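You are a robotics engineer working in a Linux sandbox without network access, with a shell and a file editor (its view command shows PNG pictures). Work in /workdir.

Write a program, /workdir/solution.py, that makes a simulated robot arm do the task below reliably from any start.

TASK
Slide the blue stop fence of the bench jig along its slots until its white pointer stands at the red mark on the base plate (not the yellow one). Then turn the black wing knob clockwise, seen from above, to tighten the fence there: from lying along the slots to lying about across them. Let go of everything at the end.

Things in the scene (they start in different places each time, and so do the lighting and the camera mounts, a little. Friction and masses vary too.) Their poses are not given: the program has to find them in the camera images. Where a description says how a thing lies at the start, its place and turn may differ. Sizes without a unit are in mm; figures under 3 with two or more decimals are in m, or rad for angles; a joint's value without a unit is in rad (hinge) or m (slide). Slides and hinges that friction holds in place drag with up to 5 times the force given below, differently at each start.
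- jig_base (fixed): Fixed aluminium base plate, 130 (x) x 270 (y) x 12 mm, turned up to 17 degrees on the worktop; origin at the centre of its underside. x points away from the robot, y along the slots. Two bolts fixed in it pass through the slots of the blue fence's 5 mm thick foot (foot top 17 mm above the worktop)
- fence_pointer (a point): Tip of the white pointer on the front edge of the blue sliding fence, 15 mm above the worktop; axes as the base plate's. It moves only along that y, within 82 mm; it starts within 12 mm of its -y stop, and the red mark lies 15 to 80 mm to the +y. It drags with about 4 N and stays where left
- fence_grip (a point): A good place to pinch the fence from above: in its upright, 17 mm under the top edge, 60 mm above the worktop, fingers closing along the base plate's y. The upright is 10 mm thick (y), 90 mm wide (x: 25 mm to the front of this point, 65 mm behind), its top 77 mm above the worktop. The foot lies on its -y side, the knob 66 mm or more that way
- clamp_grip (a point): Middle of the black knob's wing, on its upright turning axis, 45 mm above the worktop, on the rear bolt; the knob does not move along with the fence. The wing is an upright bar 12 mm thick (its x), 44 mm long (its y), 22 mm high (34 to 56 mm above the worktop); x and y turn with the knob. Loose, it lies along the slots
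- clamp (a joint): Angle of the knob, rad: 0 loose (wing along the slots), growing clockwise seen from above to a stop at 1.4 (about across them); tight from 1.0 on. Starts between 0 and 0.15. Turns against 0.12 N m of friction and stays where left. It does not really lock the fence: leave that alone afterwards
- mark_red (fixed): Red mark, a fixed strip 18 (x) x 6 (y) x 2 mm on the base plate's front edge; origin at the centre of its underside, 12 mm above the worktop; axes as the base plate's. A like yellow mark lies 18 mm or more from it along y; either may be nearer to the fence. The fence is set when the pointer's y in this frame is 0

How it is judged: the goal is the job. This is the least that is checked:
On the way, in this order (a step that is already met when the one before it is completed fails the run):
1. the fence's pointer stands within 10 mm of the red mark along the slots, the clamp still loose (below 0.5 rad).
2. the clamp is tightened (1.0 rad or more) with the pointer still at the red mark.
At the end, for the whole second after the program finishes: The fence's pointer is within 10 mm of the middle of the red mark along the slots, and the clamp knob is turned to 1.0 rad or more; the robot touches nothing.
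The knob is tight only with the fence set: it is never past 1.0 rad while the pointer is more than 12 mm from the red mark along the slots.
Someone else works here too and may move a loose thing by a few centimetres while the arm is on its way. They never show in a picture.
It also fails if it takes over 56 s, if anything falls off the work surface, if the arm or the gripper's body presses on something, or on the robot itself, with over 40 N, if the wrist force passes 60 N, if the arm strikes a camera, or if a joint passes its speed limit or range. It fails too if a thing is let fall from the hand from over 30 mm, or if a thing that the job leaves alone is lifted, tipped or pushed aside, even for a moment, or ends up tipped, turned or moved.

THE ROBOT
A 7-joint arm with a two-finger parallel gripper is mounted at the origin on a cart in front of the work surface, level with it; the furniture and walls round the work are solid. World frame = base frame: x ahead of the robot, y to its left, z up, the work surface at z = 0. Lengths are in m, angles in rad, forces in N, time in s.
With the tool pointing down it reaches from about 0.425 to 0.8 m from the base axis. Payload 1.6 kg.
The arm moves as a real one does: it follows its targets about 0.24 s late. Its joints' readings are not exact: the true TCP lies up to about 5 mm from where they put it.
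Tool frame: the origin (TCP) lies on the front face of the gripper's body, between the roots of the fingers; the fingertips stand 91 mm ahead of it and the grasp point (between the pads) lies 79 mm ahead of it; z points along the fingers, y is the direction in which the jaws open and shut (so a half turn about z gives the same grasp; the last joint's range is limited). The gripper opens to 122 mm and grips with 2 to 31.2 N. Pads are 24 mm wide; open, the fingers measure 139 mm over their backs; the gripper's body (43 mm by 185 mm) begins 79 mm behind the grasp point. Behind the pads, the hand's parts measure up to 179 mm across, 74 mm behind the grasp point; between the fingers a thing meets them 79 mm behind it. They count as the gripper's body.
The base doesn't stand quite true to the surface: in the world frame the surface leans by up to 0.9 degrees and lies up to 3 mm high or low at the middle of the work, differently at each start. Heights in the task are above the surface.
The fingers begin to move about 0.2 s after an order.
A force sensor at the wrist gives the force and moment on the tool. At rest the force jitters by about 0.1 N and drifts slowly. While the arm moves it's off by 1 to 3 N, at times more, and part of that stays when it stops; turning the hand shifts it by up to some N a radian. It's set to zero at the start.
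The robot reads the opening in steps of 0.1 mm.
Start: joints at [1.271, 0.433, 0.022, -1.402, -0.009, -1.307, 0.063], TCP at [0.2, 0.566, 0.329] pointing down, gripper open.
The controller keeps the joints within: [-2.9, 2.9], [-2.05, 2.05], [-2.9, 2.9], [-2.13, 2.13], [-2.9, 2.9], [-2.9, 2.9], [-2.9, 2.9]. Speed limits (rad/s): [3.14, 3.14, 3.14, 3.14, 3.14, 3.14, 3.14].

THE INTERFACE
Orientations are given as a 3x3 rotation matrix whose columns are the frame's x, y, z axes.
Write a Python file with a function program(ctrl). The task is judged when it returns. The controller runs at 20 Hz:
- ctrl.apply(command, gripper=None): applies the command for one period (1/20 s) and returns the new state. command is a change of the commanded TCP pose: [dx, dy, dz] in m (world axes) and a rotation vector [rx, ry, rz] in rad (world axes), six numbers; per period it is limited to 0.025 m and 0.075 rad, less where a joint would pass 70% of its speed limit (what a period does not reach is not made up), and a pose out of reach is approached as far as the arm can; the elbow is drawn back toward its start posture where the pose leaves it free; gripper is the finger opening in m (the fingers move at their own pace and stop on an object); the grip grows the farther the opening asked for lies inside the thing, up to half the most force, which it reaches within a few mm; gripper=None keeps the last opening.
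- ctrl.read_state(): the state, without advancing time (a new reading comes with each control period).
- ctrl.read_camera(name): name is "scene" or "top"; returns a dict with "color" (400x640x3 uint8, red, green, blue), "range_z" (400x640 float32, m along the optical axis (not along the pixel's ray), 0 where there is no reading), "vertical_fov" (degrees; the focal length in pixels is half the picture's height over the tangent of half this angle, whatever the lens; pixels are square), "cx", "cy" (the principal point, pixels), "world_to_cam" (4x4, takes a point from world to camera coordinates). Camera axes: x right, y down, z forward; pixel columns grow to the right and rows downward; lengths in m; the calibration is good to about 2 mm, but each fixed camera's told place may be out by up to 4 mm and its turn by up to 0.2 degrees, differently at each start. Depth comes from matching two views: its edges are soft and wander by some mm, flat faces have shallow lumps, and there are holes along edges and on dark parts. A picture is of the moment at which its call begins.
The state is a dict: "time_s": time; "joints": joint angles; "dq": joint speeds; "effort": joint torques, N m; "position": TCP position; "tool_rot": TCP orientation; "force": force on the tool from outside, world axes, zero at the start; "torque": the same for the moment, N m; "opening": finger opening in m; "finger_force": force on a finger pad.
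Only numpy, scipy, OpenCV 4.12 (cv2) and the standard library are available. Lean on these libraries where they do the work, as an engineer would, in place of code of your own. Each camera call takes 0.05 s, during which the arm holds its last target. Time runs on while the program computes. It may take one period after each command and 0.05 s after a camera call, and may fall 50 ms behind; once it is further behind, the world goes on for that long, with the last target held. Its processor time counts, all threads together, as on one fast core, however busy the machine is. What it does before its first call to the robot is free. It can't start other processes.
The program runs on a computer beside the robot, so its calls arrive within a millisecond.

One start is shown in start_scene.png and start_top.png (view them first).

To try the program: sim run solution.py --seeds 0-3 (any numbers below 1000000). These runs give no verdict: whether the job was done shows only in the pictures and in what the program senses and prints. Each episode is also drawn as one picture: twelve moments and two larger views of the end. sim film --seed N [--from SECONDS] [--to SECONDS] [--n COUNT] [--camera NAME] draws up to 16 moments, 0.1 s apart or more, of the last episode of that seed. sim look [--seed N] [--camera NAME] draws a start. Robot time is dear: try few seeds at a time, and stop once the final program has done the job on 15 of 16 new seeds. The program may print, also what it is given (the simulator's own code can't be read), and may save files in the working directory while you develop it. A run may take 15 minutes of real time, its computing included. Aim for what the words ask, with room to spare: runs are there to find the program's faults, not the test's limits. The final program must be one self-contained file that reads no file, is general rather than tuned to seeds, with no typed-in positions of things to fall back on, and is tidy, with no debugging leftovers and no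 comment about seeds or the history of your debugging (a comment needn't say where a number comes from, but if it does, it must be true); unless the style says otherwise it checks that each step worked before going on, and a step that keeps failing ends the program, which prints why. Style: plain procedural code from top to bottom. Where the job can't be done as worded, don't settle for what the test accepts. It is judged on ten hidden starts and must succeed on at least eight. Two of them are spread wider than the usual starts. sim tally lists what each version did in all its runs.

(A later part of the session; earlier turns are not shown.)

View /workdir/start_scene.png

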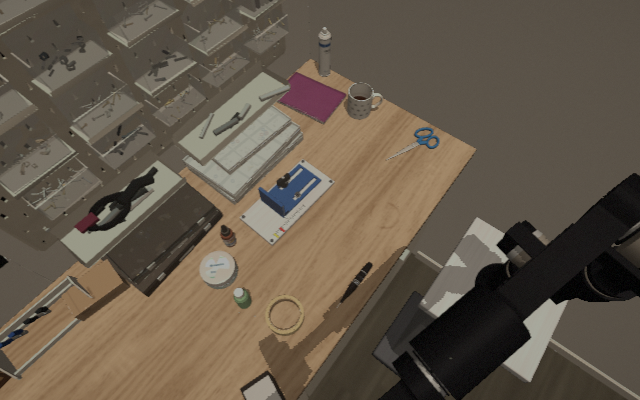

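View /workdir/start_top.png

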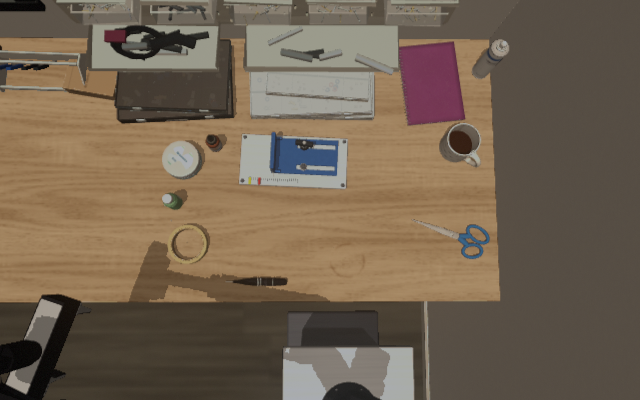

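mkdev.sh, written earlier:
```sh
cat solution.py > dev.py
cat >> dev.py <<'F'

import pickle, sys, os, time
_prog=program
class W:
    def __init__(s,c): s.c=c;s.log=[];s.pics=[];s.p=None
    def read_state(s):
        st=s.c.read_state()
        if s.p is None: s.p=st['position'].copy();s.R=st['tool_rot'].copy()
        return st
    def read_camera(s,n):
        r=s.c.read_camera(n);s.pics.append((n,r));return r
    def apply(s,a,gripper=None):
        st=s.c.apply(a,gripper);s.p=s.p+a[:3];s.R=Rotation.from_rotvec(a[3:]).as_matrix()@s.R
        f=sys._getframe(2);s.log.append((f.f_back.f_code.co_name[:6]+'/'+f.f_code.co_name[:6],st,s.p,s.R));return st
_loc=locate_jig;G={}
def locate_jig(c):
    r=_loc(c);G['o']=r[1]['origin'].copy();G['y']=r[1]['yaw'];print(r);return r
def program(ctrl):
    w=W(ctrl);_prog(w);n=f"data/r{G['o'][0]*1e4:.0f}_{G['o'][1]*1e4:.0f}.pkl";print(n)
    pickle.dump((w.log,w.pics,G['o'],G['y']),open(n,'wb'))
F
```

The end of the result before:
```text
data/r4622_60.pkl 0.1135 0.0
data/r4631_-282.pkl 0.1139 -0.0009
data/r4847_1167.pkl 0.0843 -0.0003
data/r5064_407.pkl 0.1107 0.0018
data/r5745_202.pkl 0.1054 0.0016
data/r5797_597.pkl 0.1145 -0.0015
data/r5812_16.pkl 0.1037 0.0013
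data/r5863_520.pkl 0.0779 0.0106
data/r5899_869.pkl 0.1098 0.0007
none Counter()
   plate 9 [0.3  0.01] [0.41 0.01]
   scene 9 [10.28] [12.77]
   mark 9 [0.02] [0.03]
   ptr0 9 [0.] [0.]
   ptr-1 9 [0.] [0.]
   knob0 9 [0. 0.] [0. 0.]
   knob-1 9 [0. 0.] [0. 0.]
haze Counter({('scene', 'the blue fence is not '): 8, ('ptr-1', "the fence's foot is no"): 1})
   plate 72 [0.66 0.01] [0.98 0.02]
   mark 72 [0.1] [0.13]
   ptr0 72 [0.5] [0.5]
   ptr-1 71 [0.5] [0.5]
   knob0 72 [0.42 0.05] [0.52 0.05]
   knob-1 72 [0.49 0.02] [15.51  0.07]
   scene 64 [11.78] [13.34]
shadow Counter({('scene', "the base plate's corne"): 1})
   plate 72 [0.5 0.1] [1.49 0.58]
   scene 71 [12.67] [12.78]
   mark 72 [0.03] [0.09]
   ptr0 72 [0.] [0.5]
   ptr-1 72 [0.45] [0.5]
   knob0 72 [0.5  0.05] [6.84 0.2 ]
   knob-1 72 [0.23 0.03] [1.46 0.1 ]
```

```bash
cd /workdir; sed -n '1,60p;205,460p' solution.py
```

```bash
cd /workdir; sim run solution.py --seeds 100-107
```

```text
"""Slide the jig's fence to the red mark, then tighten the wing knob.

Places on the jig are given in the base plate's frame: x away from the robot, y along
the slots, z the height above the worktop. Units are m, rad, N and s.
"""
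import cv2
import numpy as np
from scipy import ndimage
from scipy.spatial.transform import Rotation

# The jig's shape
PLATE_SIZE = np.array([0.130, 0.270])
PLATE_TOP = 0.012
CORNER_SCREWS = np.array([[x, y] for x in (-0.056, 0.056) for y in (-0.126, 0.126)])
MARK_TOP = 0.014
FOOT_TOP = 0.017
FOOT_END_TO_POINTER = 0.160     # the pointer lies in the mid-plane of the upright
FENCE_GRIP_X = -0.007
FENCE_GRIP_HEIGHT = 0.060
FENCE_THICKNESS = 0.010
WING_TOP = 0.056
WING_LENGTH = 0.044
WING_THICKNESS = 0.012
WING_GRIP_HEIGHT = 0.053        # keeps the fingertips above the hub under the wing
CAP_RADIUS = 0.004
KNOB_LOOSE = (0.0, 0.15)
KNOB_STOP = 1.4
WING_PLAY = 0.04                # a stiff knob trails the jaws by about this much

# How much bluer than grey the fence must look, strictest first: haze on a lens washes it out
BLUE_LIMITS = (0.45, 0.35, 0.25, 0.15)

# The robot
PERIOD = 0.05
START_TCP = np.array([0.2, 0.566, 0.329])
GRASP_POINT = np.array([0, 0, 0.079])
TOOL_DOWN = np.diag([1.0, -1.0, -1.0])
OPEN = 0.044
HOVER_HEIGHT = 0.135
LOOK_HEIGHT = 0.2
LOOK_RADIUS = 0.56
LOOK_SWING = 0.62               # the arm turns this far aside to clear the top camera's view
SLIDE_SPEED = 0.04
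CREEP_SPEED = 0.008
STOPPING_TIME = 0.07
GIVE = 0.0003                   # m/N by which the hand yields while it holds something
LANDING_FORCE = 8.0
MAX_FORCE = 28.0

# What counts as done, and the last moments at which another try still fits in
FENCE_AIM = 0.003
FENCE_ACCEPT = 0.006
KNOB_ACCEPT = 1.15
LAST_FENCE_TRY = 24.0
LAST_KNOB_TRY = 41.0


# ---------------------------------------------------------------- seeing

def turn_z(angle):
    return spot_centre(whiteness - whiteness.min(), xy), angle


def look(ctrl, name, measure):
    """Measure something in a camera's picture, with fresh pictures if that fails."""
    for _ in range(3):
        try:
            return measure(take_picture(ctrl, name))
        except RuntimeError as error:
            reason = error
    raise RuntimeError(f"{reason} ({name} camera)")


def locate_jig(ctrl):
    """The plate as the top camera sees it, and the best guess at where it really lies."""
    seen = look(ctrl, "top", find_plate)
    try:
        other = look(ctrl, "scene", find_plate)
    except RuntimeError as error:
        print(f"going by the top camera alone: {error}")
        other = seen
    if np.linalg.norm(other["origin"] - seen["origin"]) > 0.025:
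        raise RuntimeError("the cameras disagree about where the jig lies")
    return seen, {"origin": (seen["origin"] + other["origin"]) / 2, "yaw": seen["yaw"]}


# ---------------------------------------------------------------- moving

def hand_rotation(plate, turn):
    """Tool pointing down; at turn 0 the jaws close along the slots."""
    return turn_z(plate["yaw"] + turn) @ TOOL_DOWN


def grasp_point(state):
    return state["position"] + state["tool_rot"] @ GRASP_POINT


def start_target(ctrl):
    """The pose commanded at the start, which the arm holds only to within some mm."""
    state = ctrl.read_state()
    at_start = np.linalg.norm(state["position"] - START_TCP) < 0.02
    heading = np.arctan2(state["tool_rot"][1, 0], state["tool_rot"][0, 0])
    return {"position": START_TCP if at_start else state["position"], "rotation": turn_z(heading) @ TOOL_DOWN}


def command(ctrl, target, point, rotation, opening=None):
    """One period towards a pose of the grasp point. `target` keeps track of the commanded TCP pose."""
    shift = point - rotation @ GRASP_POINT - target["position"]
    shift *= 0.024 / max(np.linalg.norm(shift), 0.024)
    spin = Rotation.from_matrix(rotation @ target["rotation"].T).as_rotvec()
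    spin *= 0.074 / max(np.linalg.norm(spin), 0.074)
    target["position"] = target["position"] + shift
    target["rotation"] = Rotation.from_rotvec(spin).as_matrix() @ target["rotation"]
    return ctrl.apply(np.concatenate([shift, spin]), gripper=opening)


def target_point(target):
    return target["position"] + target["rotation"] @ GRASP_POINT


def ease(duration):
    """Fractions of the way, one per period, for a smooth start and stop."""
    steps = int(np.ceil(duration / PERIOD))
    return (1 - np.cos(np.pi * np.arange(1, steps + 1) / steps)) / 2


def move(ctrl, target, point, rotation, speed=0.22, opening=None, settle=0.0, stop_force=None):
    """A straight move in free space. Returns False if it met more than stop_force on the way."""
    start, start_rotation = target_point(target), target["rotation"]
    spin = Rotation.from_matrix(rotation @ start_rotation.T).as_rotvec()
    duration = max(np.linalg.norm(point - start) / speed, np.linalg.norm(spin) / 0.85, 0.6)
    zero = ctrl.read_state()["force"]
    for part in [*ease(duration), *np.ones(round(settle / PERIOD))]:
        state = command(ctrl, target, start + part * (point - start),
                        Rotation.from_rotvec(part * spin).as_matrix() @ start_rotation, opening)
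        if stop_force and np.linalg.norm(state["force"] - zero) > stop_force:
            command(ctrl, target, grasp_point(state), target["rotation"])
            return False
    return True


def yielding_point(ctrl, target, zero):
    """The next target of a hand that holds a fixed thing: towards where it is and is being pushed."""
    state = ctrl.read_state()
    unstrained = grasp_point(state) + GIVE * (state["force"] - zero)
    return target_point(target) + 0.3 * (unstrained - target_point(target))


def stand_aside(ctrl, target, plate):
    bearing = np.arctan2(plate["origin"][1], plate["origin"][0]) + LOOK_SWING
    point = np.array([LOOK_RADIUS * np.cos(bearing), LOOK_RADIUS * np.sin(bearing), LOOK_HEIGHT])
    move(ctrl, target, point, TOOL_DOWN, opening=OPEN, settle=0.25)


def pinch(ctrl, target, plate, place, turn, thickness):
    """Come down over an upright bar and close the jaws on it.

    Returns the unloaded force reading and where the bar stood when a finger first met it,
    or None if the bar is not held.
    """
    rotation = hand_rotation(plate, turn)
    move(ctrl, target, to_world(plate, [*place[:2], HOVER_HEIGHT]), rotation, opening=OPEN, settle=0.3)
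    if not move(ctrl, target, to_world(plate, place), rotation, speed=0.06, settle=0.4, stop_force=LANDING_FORCE):
        print("the fingers met something on the way down")
        return None
    zero = np.mean([command(ctrl, target, target_point(target), rotation)["force"] for _ in range(4)], axis=0)
    jaws = rotation[:, 1]
    state, bar = ctrl.read_state(), None
    for opening in [*np.arange(OPEN, 0, -0.0016), *np.zeros(6)]:
        point = yielding_point(ctrl, target, zero) if state["finger_force"] > 5 else target_point(target)
        state = command(ctrl, target, point, rotation, opening)
        push = (state["force"] - zero) @ jaws
        if bar is None and (state["finger_force"] > 5 or state["finger_force"] > 0.2 and abs(push) > 1):
            bar = grasp_point(state) + np.sign(push) * jaws * (state["opening"] - thickness) / 2
    if abs(state["opening"] - thickness) > 0.005 or state["finger_force"] <= 5:
        print(f"no proper grip: the fingers closed to {state['opening'] * 1000:.1f} mm")
        return None
    return zero, bar


def unload(ctrl, target, zero, axis):
    """Take the strain off the arm, which would otherwise spring on along `axis` as the fingers open."""
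    for _ in range(14):
        state = ctrl.read_state()
        back_off = np.clip(0.0015 * (state["force"] - zero) @ axis, -0.006, 0.006)
        point = yielding_point(ctrl, target, zero)
        point += ((grasp_point(state) - point) @ axis + back_off) * axis
        command(ctrl, target, point, target["rotation"])


def drag(ctrl, target, zero, axis, goal):
    """Move the held thing along an axis until the grasp point's coordinate on it is `goal`."""
    start = here = grasp_point(ctrl.read_state()) @ axis
    way = np.sign(goal - start)
    ramp = start + (goal - start) * ease(0.9 + abs(goal - start) / SLIDE_SPEED)
    # Friction can leave the springy arm short of its target, which then creeps on past the goal.
    creep = goal + way * CREEP_SPEED * np.arange(0, 4, PERIOD) ** 1.5
    for lead in [*ramp, *np.full(10, goal), *creep]:
        point = yielding_point(ctrl, target, zero)
        state = command(ctrl, target, point + (lead - point @ axis) * axis, target["rotation"])
        last, here = here, grasp_point(state) @ axis
        coast = (here - last) / PERIOD * STOPPING_TIME
        if (goal - here - coast) * way < 0.0005:
            return
        if np.linalg.norm(state["force"] - zero) > MAX_FORCE:
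            break
    print("the slide ended short of its goal")


def let_go(ctrl, target, plate):
    for _ in range(10):
        command(ctrl, target, target_point(target), target["rotation"], OPEN)
    above = np.array([*target_point(target)[:2], plate["origin"][2] + HOVER_HEIGHT])
    move(ctrl, target, above, target["rotation"], speed=0.1, settle=0.1)


# ---------------------------------------------------------------- the job

def slide_fence(ctrl, target, plate, pointer, mark):
    """One try at sliding the fence. Returns how far along y the hand found it from where it was seen."""
    place = np.array([FENCE_GRIP_X, pointer, FENCE_GRIP_HEIGHT])
    slots = turn_z(plate["yaw"])[:, 1]
    offset = 0.0
    grip = pinch(ctrl, target, plate, place, 0.0, FENCE_THICKNESS)
    if grip:
        zero, upright = grip
        offset = (upright - to_world(plate, place)) @ slots
        drag(ctrl, target, zero, slots, upright @ slots + mark - pointer)
        unload(ctrl, target, zero, slots)
    let_go(ctrl, target, plate)
    return offset


def turn_knob(ctrl, target, plate, place, angle):
    """One try at turning the knob clockwise from `angle` to its stop. Returns whether the wing was held."""
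    grip = pinch(ctrl, target, plate, place, np.pi / 2 - angle, WING_THICKNESS)
    if grip:
        zero, _ = grip
        sweep = KNOB_STOP + WING_PLAY - angle
        for part in [*ease(0.6 + sweep / 0.6), *np.ones(12)]:
            rotation = hand_rotation(plate, np.pi / 2 - angle - part * sweep)
            state = command(ctrl, target, yielding_point(ctrl, target, zero), rotation)
            if np.linalg.norm(state["force"] - zero) > MAX_FORCE:
                print("the knob is blocked")
                break
    let_go(ctrl, target, plate)
    return bool(grip)


def inspect(ctrl, target, seen, mark):
    """Clear the top camera's view and measure the pointer's y, the knob's place and its angle."""
    stand_aside(ctrl, target, seen)
    pointer, (knob, angle) = look(ctrl, "top", lambda pic: (find_pointer(pic, seen), find_knob(pic, seen)))
    print(f"pointer {(pointer - mark) * 1000:+.1f} mm from the red mark, knob at {angle:.2f} rad")
    return pointer, knob, angle


def set_and_clamp(ctrl):
    target = start_target(ctrl)
    seen, plate = locate_jig(ctrl)
    mark = look(ctrl, "top", lambda pic: find_mark(pic, seen))
    pointer, knob, angle = inspect(ctrl, target, seen, mark)

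    # Set the fence. Where the fingers meet it also corrects the cameras' idea of the jig's place.
    while abs(pointer - mark) > FENCE_AIM and ctrl.read_state()["time_s"] < LAST_FENCE_TRY:
        offset = slide_fence(ctrl, target, plate, pointer, mark)
        plate["origin"] = to_world(plate, [0, offset, 0])
        pointer, knob, angle = inspect(ctrl, target, seen, mark)
    if abs(pointer - mark) > FENCE_ACCEPT:
        raise RuntimeError("the fence did not come to the red mark, so the knob is left loose")

    # Tighten the knob.
    angle = np.clip(angle, *KNOB_LOOSE)
    height = WING_GRIP_HEIGHT
    while angle < KNOB_ACCEPT and ctrl.read_state()["time_s"] < LAST_KNOB_TRY:
        if not turn_knob(ctrl, target, plate, np.array([*knob, height]), angle):
            height += 0.005     # the likeliest obstacle is the hub under the wing
        pointer, knob, angle = inspect(ctrl, target, seen, mark)
        if abs(pointer - mark) > FENCE_ACCEPT + 0.002:
            raise RuntimeError("the fence moved while the knob was being turned")
    if angle < KNOB_ACCEPT:
        raise RuntimeError("the knob did not turn far enough")


def program(ctrl):
    try:
        set_and_clamp(ctrl)
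        print("done: the fence is set and clamped")
    except RuntimeError as error:
        print(f"stopped: {error}")
```

```text
seed 100: ran (27.11 s, 0.21 s of it while the program computed)
  peaks (forces smoothed over 0.04 s; joint_speed as a share of its limit): {'wrist_N': 9.68, 'joint_speed': 0.54}
  printed:
    pointer -31.7 mm from the red mark, knob at 0.12 rad
    pointer -0.2 mm from the red mark, knob at 0.15 rad
    pointer -0.2 mm from the red mark, knob at 1.35 rad
    done: the fence is set and clamped
seed 101: ran (28.46 s, 0.16 s of it while the program computed)
  peaks (forces smoothed over 0.04 s; joint_speed as a share of its limit): {'wrist_N': 9.43, 'joint_speed': 0.59}
  printed:
    pointer -64.3 mm from the red mark, knob at 0.05 rad
    pointer -0.8 mm from the red mark, knob at 0.10 rad
    pointer -0.8 mm from the red mark, knob at 1.47 rad
    done: the fence is set and clamped
seed 102: ran (27.77 s, 0.17 s of it while the program computed)
  peaks (forces smoothed over 0.04 s; joint_speed as a share of its limit): {'wrist_N': 10.42, 'joint_speed': 0.54}
  printed:
    pointer -58.7 mm from the red mark, knob at 0.17 rad
    pointer -0.7 mm from the red mark, knob at 0.17 rad
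    pointer -0.7 mm from the red mark, knob at 1.32 rad
    done: the fence is set and clamped
seed 103: ran (27.27 s, 0.17 s of it while the program computed)
  peaks (forces smoothed over 0.04 s; joint_speed as a share of its limit): {'wrist_N': 6.78, 'joint_speed': 0.57}
  printed:
    pointer -21.5 mm from the red mark, knob at 0.05 rad
    pointer -0.5 mm from the red mark, knob at 0.05 rad
    pointer -0.5 mm from the red mark, knob at 1.40 rad
    done: the fence is set and clamped
seed 104: ran (27.07 s, 0.17 s of it while the program computed)
  peaks (forces smoothed over 0.04 s; joint_speed as a share of its limit): {'wrist_N': 10.47, 'joint_speed': 0.59}
  printed:
    pointer -30.1 mm from the red mark, knob at 0.02 rad
    pointer -0.1 mm from the red mark, knob at 0.02 rad
    pointer -0.1 mm from the red mark, knob at 1.42 rad
    done: the fence is set and clamped
seed 105: ran (28.17 s, 0.17 s of it while the program computed)
  peaks (forces smoothed over 0.04 s; joint_speed as a share of its limit): {'wrist_N': 10.75, 'joint_speed': 0.6}
  printed:
    pointer -62.2 mm from the red mark, knob at -0.03 rad
    pointer -1.2 mm from the red mark, knob at -0.03 rad
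    pointer -1.2 mm from the red mark, knob at 1.42 rad
    done: the fence is set and clamped
seed 106: ran (27.91 s, 0.16 s of it while the program computed)
  peaks (forces smoothed over 0.04 s; joint_speed as a share of its limit): {'wrist_N': 10.69, 'joint_speed': 0.58}
  printed:
    pointer -31.6 mm from the red mark, knob at 0.02 rad
    pointer -0.1 mm from the red mark, knob at 0.05 rad
    pointer -0.1 mm from the red mark, knob at 1.42 rad
    done: the fence is set and clamped
seed 107: ran (27.88 s, 0.13 s of it while the program computed)
  peaks (forces smoothed over 0.04 s; joint_speed as a share of its limit): {'wrist_N': 9.74, 'joint_speed': 0.58}
  printed:
    pointer -69.8 mm from the red mark, knob at 0.07 rad
    pointer -0.3 mm from the red mark, knob at 0.12 rad
    pointer -0.3 mm from the red mark, knob at 1.42 rad
    done: the fence is set and clamped
seed 100 drawn, picture: /workdir/pics/film_29_100.png
seed 101 drawn, picture: /workdir/pics/film_29_101.png
seed 102 drawn, picture: /workdir/pics/film_29_102.png
seed 103 drawn, picture: /workdir/pics/film_29_103.png
seed 104 drawn, picture: /workdir/pics/film_29_104.png
seed 105 drawn, picture: /workdir/pics/film_29_105.png
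seed 106 drawn, picture: /workdir/pics/film_29_106.png
seed 107 drawn, picture: /workdir/pics/film_29_107.png
8 run
```

```bash
cd /workdir; sim run solution.py --seeds 108-115; sim tally; python3 - <<'E'
import glob,cv2,numpy as np
T=[]
for s in range(100,116):
    im=cv2.imread(sorted(glob.glob(f'pics/film_*_{s}.png'))[-1])[675:,:600]
    b=(im[...,0].astype(int)>im[...,2]*1.8)&(im[...,0]>70);b=cv2.morphologyEx(b.astype('u1'),cv2.MORPH_OPEN,np.ones((5,5)))
    n,l,st,c=cv2.connectedComponentsWithStats(b);x,y=c[1+np.argmax(st[1:,4])].astype(int)
    t=cv2.resize(im[y-50:y+60,x-55:x+105],None,fx=2.6,fy=2.6,interpolation=cv2.INTER_CUBIC);cv2.putText(t,str(s),(5,20),0,.7,(255,255,255),2);T.append(t)
cv2.imwrite('a.png',np.vstack([np.hstack(T[i:i+4]) for i in range(0,16,4)]))
E
```

View /workdir/a.png

View /workdir/pics/film_29_105.png

```text
seed 108: ran (28.2 s, 0.2 s of it while the program computed)
  peaks (forces smoothed over 0.04 s; joint_speed as a share of its limit): {'wrist_N': 11.11, 'joint_speed': 0.55}
  printed:
    pointer -67.2 mm from the red mark, knob at 0.12 rad
    pointer -0.7 mm from the red mark, knob at 0.15 rad
    pointer -0.7 mm from the red mark, knob at 1.40 rad
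    done: the fence is set and clamped
seed 109: ran (26.68 s, 0.18 s of it while the program computed)
  peaks (forces smoothed over 0.04 s; joint_speed as a share of its limit): {'wrist_N': 12.65, 'joint_speed': 0.6}
  printed:
    pointer -31.7 mm from the red mark, knob at 0.12 rad
    pointer -0.7 mm from the red mark, knob at 0.15 rad
    pointer -0.7 mm from the red mark, knob at 1.35 rad
    done: the fence is set and clamped
seed 110: ran (27.18 s, 0.18 s of it while the program computed)
  peaks (forces smoothed over 0.04 s; joint_speed as a share of its limit): {'wrist_N': 12.18, 'joint_speed': 0.61}
  printed:
    pointer -34.9 mm from the red mark, knob at 0.07 rad
    pointer +0.1 mm from the red mark, knob at 0.10 rad
    pointer +0.1 mm from the red mark, knob at 1.35 rad
    done: the fence is set and clamped
seed 111: ran (27.47 s, 0.17 s of it while the program computed)
  peaks (forces smoothed over 0.04 s; joint_speed as a share of its limit): {'wrist_N': 9.09, 'joint_speed': 0.6}
  printed:
    pointer -28.5 mm from the red mark, knob at 0.05 rad
    pointer +0.0 mm from the red mark, knob at 0.05 rad
    pointer +0.0 mm from the red mark, knob at 1.37 rad
    done: the fence is set and clamped
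seed 112: ran (27.32 s, 0.17 s of it while the program computed)
  peaks (forces smoothed over 0.04 s; joint_speed as a share of its limit): {'wrist_N': 11.36, 'joint_speed': 0.48}
  printed:
    pointer -28.2 mm from the red mark, knob at 0.15 rad
    pointer -0.7 mm from the red mark, knob at 0.17 rad
    pointer -0.7 mm from the red mark, knob at 1.40 rad
    done: the fence is set and clamped
seed 113: ran (28.1 s, 0.15 s of it while the program computed)
  peaks (forces smoothed over 0.04 s; joint_speed as a share of its limit): {'wrist_N': 10.08, 'joint_speed': 0.59}
  printed:
    pointer -68.4 mm from the red mark, knob at 0.02 rad
    pointer -0.9 mm from the red mark, knob at 0.05 rad
    pointer -0.9 mm from the red mark, knob at 1.42 rad
    done: the fence is set and clamped
seed 114: ran (27.67 s, 0.12 s of it while the program computed)
  peaks (forces smoothed over 0.04 s; joint_speed as a share of its limit): {'wrist_N': 9.37, 'joint_speed': 0.56}
  printed:
    pointer -38.1 mm from the red mark, knob at 0.02 rad
    pointer -0.1 mm from the red mark, knob at 0.02 rad
    pointer -0.1 mm from the red mark, knob at 1.42 rad
    done: the fence is set and clamped
seed 115: ran (28.62 s, 0.17 s of it while the program computed)
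  peaks (forces smoothed over 0.04 s; joint_speed as a share of its limit): {'wrist_N': 8.83, 'joint_speed': 0.55}
  printed:
    pointer -65.4 mm from the red mark, knob at -0.03 rad
    pointer -0.4 mm from the red mark, knob at 0.05 rad
    pointer -0.4 mm from the red mark, knob at 1.40 rad
    done: the fence is set and clamped
seed 108 drawn, picture: /workdir/pics/film_37_108.png
seed 109 drawn, picture: /workdir/pics/film_37_109.png
seed 110 drawn, picture: /workdir/pics/film_37_110.png
seed 111 drawn, picture: /workdir/pics/film_37_111.png
seed 112 drawn, picture: /workdir/pics/film_37_112.png
seed 113 drawn, picture: /workdir/pics/film_37_113.png
seed 114 drawn, picture: /workdir/pics/film_37_114.png
seed 115 drawn, picture: /workdir/pics/film_37_115.png
8 run
version 1, grab.py: 6 runs, on seeds 0-5; peak wrist force 2 N, highest fall 0 mm, largest shift of a thing to be left alone 0 mm
version 2, exp1.py: 1 runs, on seeds 0; peak wrist force 16 N, highest fall 0 mm, largest shift of a thing to be left alone 0 mm
version 3, dev.py: 3 runs, on seeds 1-3; peak wrist force 17 N, highest fall 0 mm, largest shift of a thing to be left alone 0 mm
version 4, dev.py: 3 runs, on seeds 1,4-5; peak wrist force 16 N, highest fall 0 mm, largest shift of a thing to be left alone 0 mm
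version 5, exp2.py: 3 runs, on seeds 5-7; peak wrist force 10 N, highest fall 0 mm, largest shift of a thing to be left alone 0 mm
version 6, exp3.py: 1 runs, on seeds 8; peak wrist force 29 N, highest fall 0 mm, largest shift of a thing to be left alone 0 mm
version 7, dev.py: 4 runs, on seeds 10-13; peak wrist force 11 N, highest fall 0 mm, largest shift of a thing to be left alone 0 mm
version 8, solution.py as it stands: 16 runs, on seeds 100-115; peak wrist force 13 N, highest fall 0 mm, largest shift of a thing to be left alone 0 mm
```

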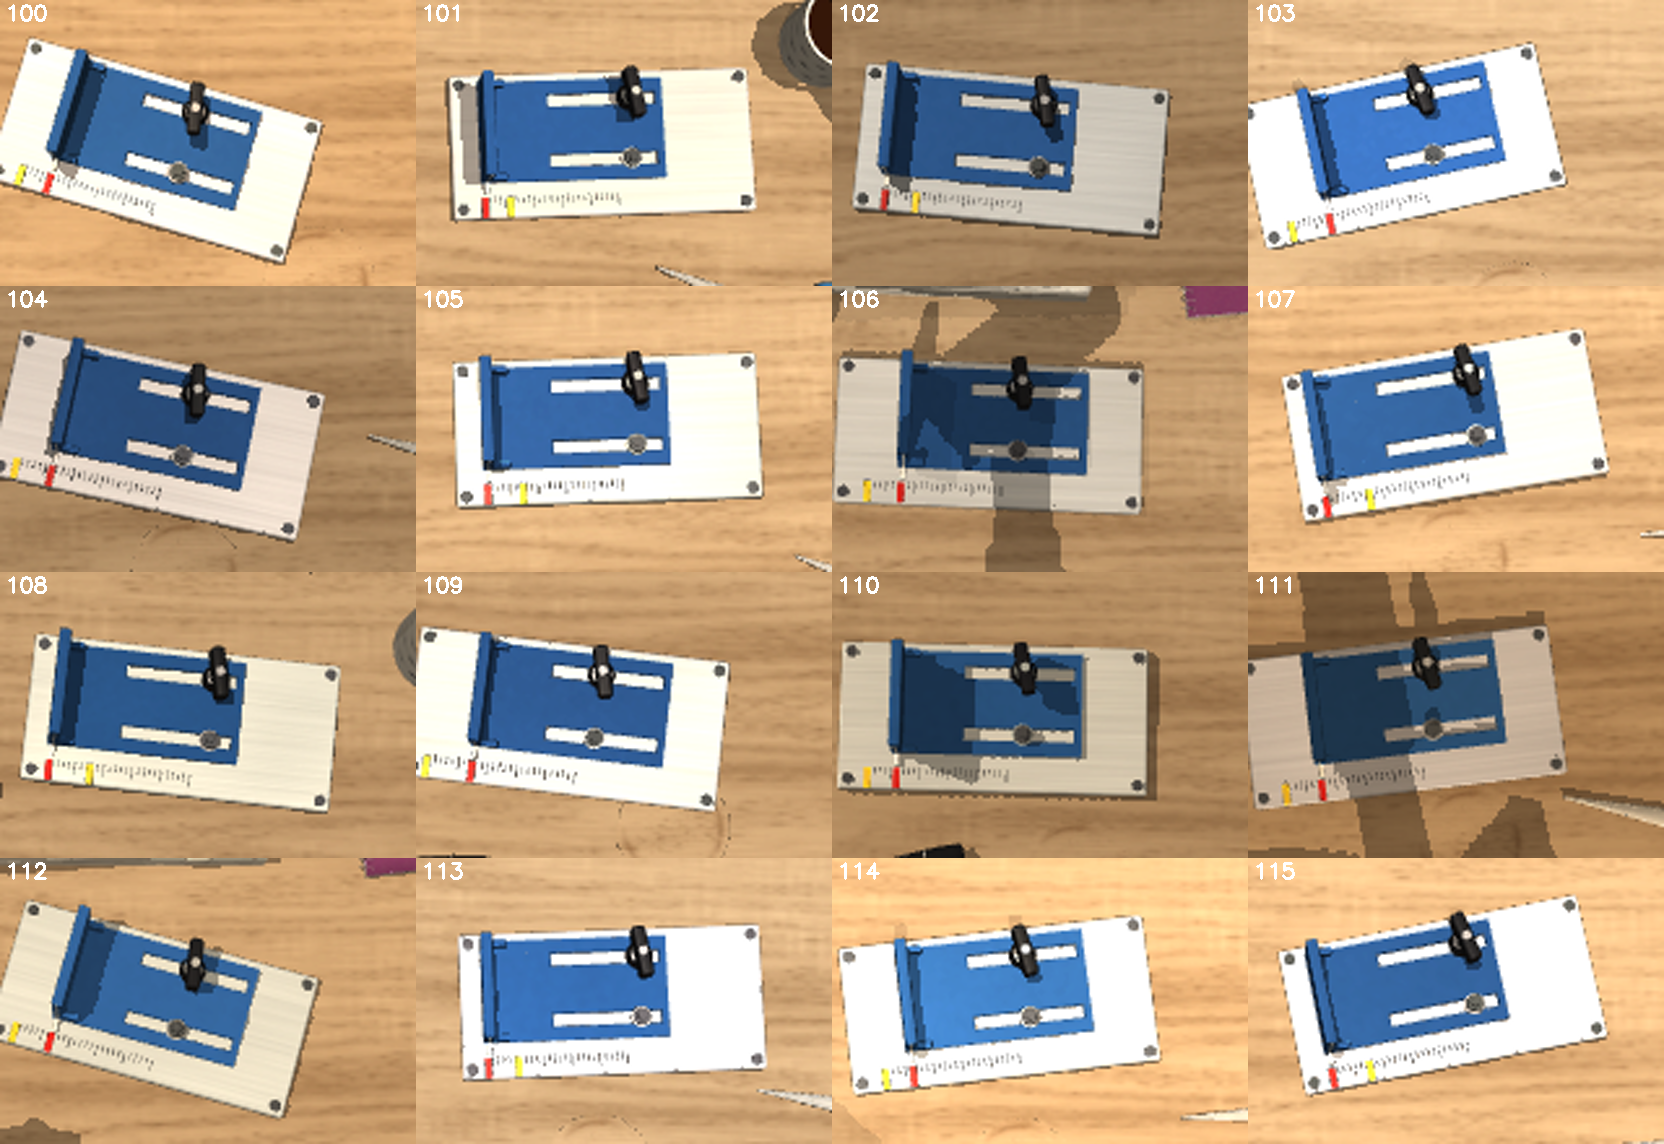

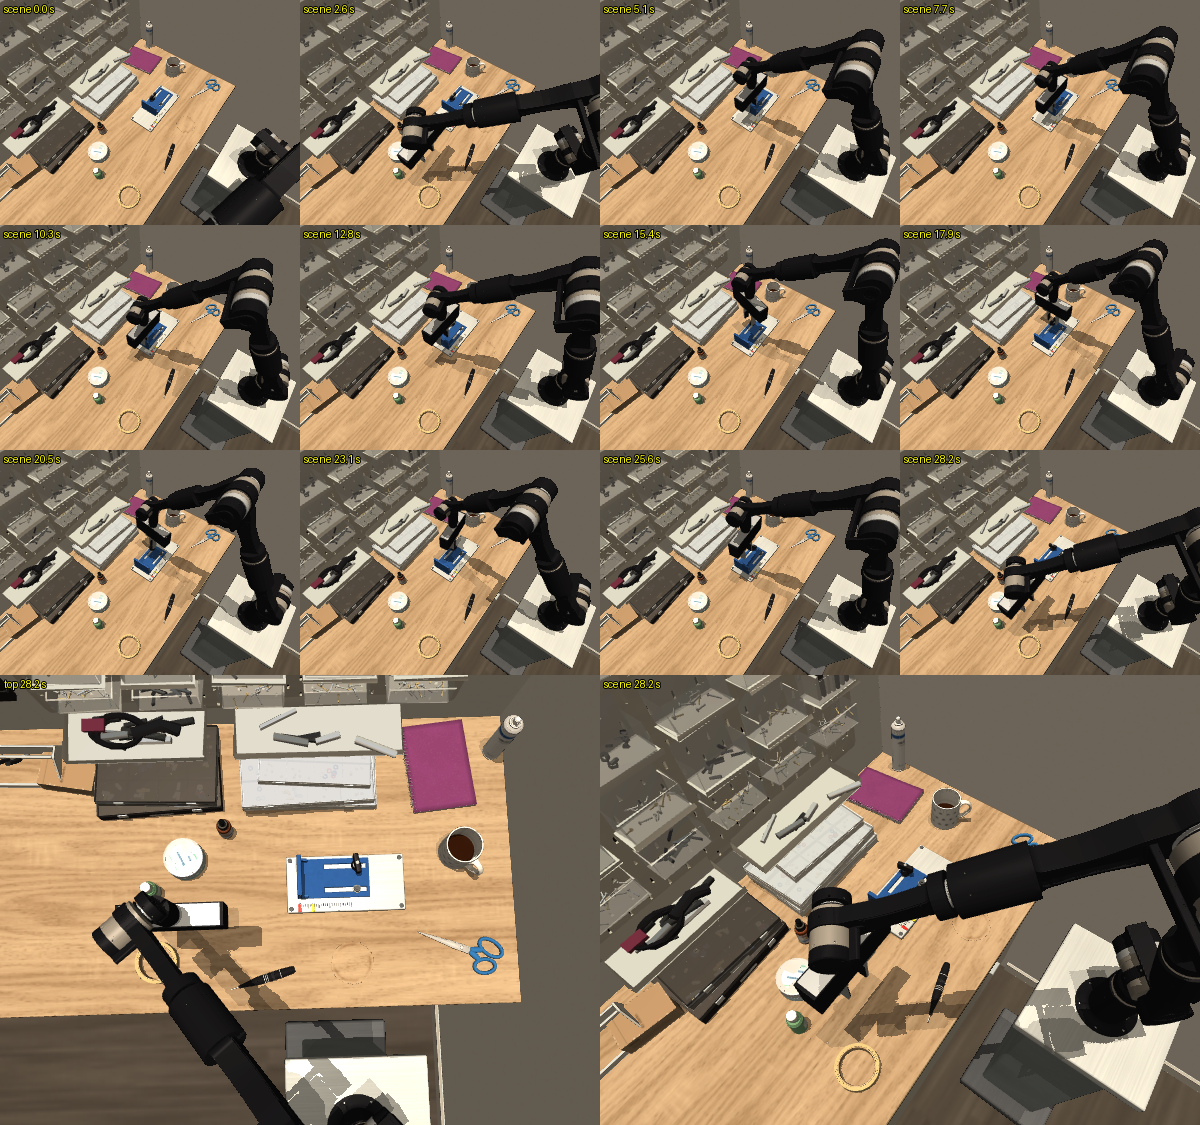

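```bash
cd /workdir; rm -rf data __pycache__ a.png b.png log*.pkl grab.py viz*.py per.py t[123].py exp[123].py dev.py mkdev.sh show.py summ.py eff.py v3.py; ls
```

```text
pics
solution.py
start_scene.png
start_top.png
```

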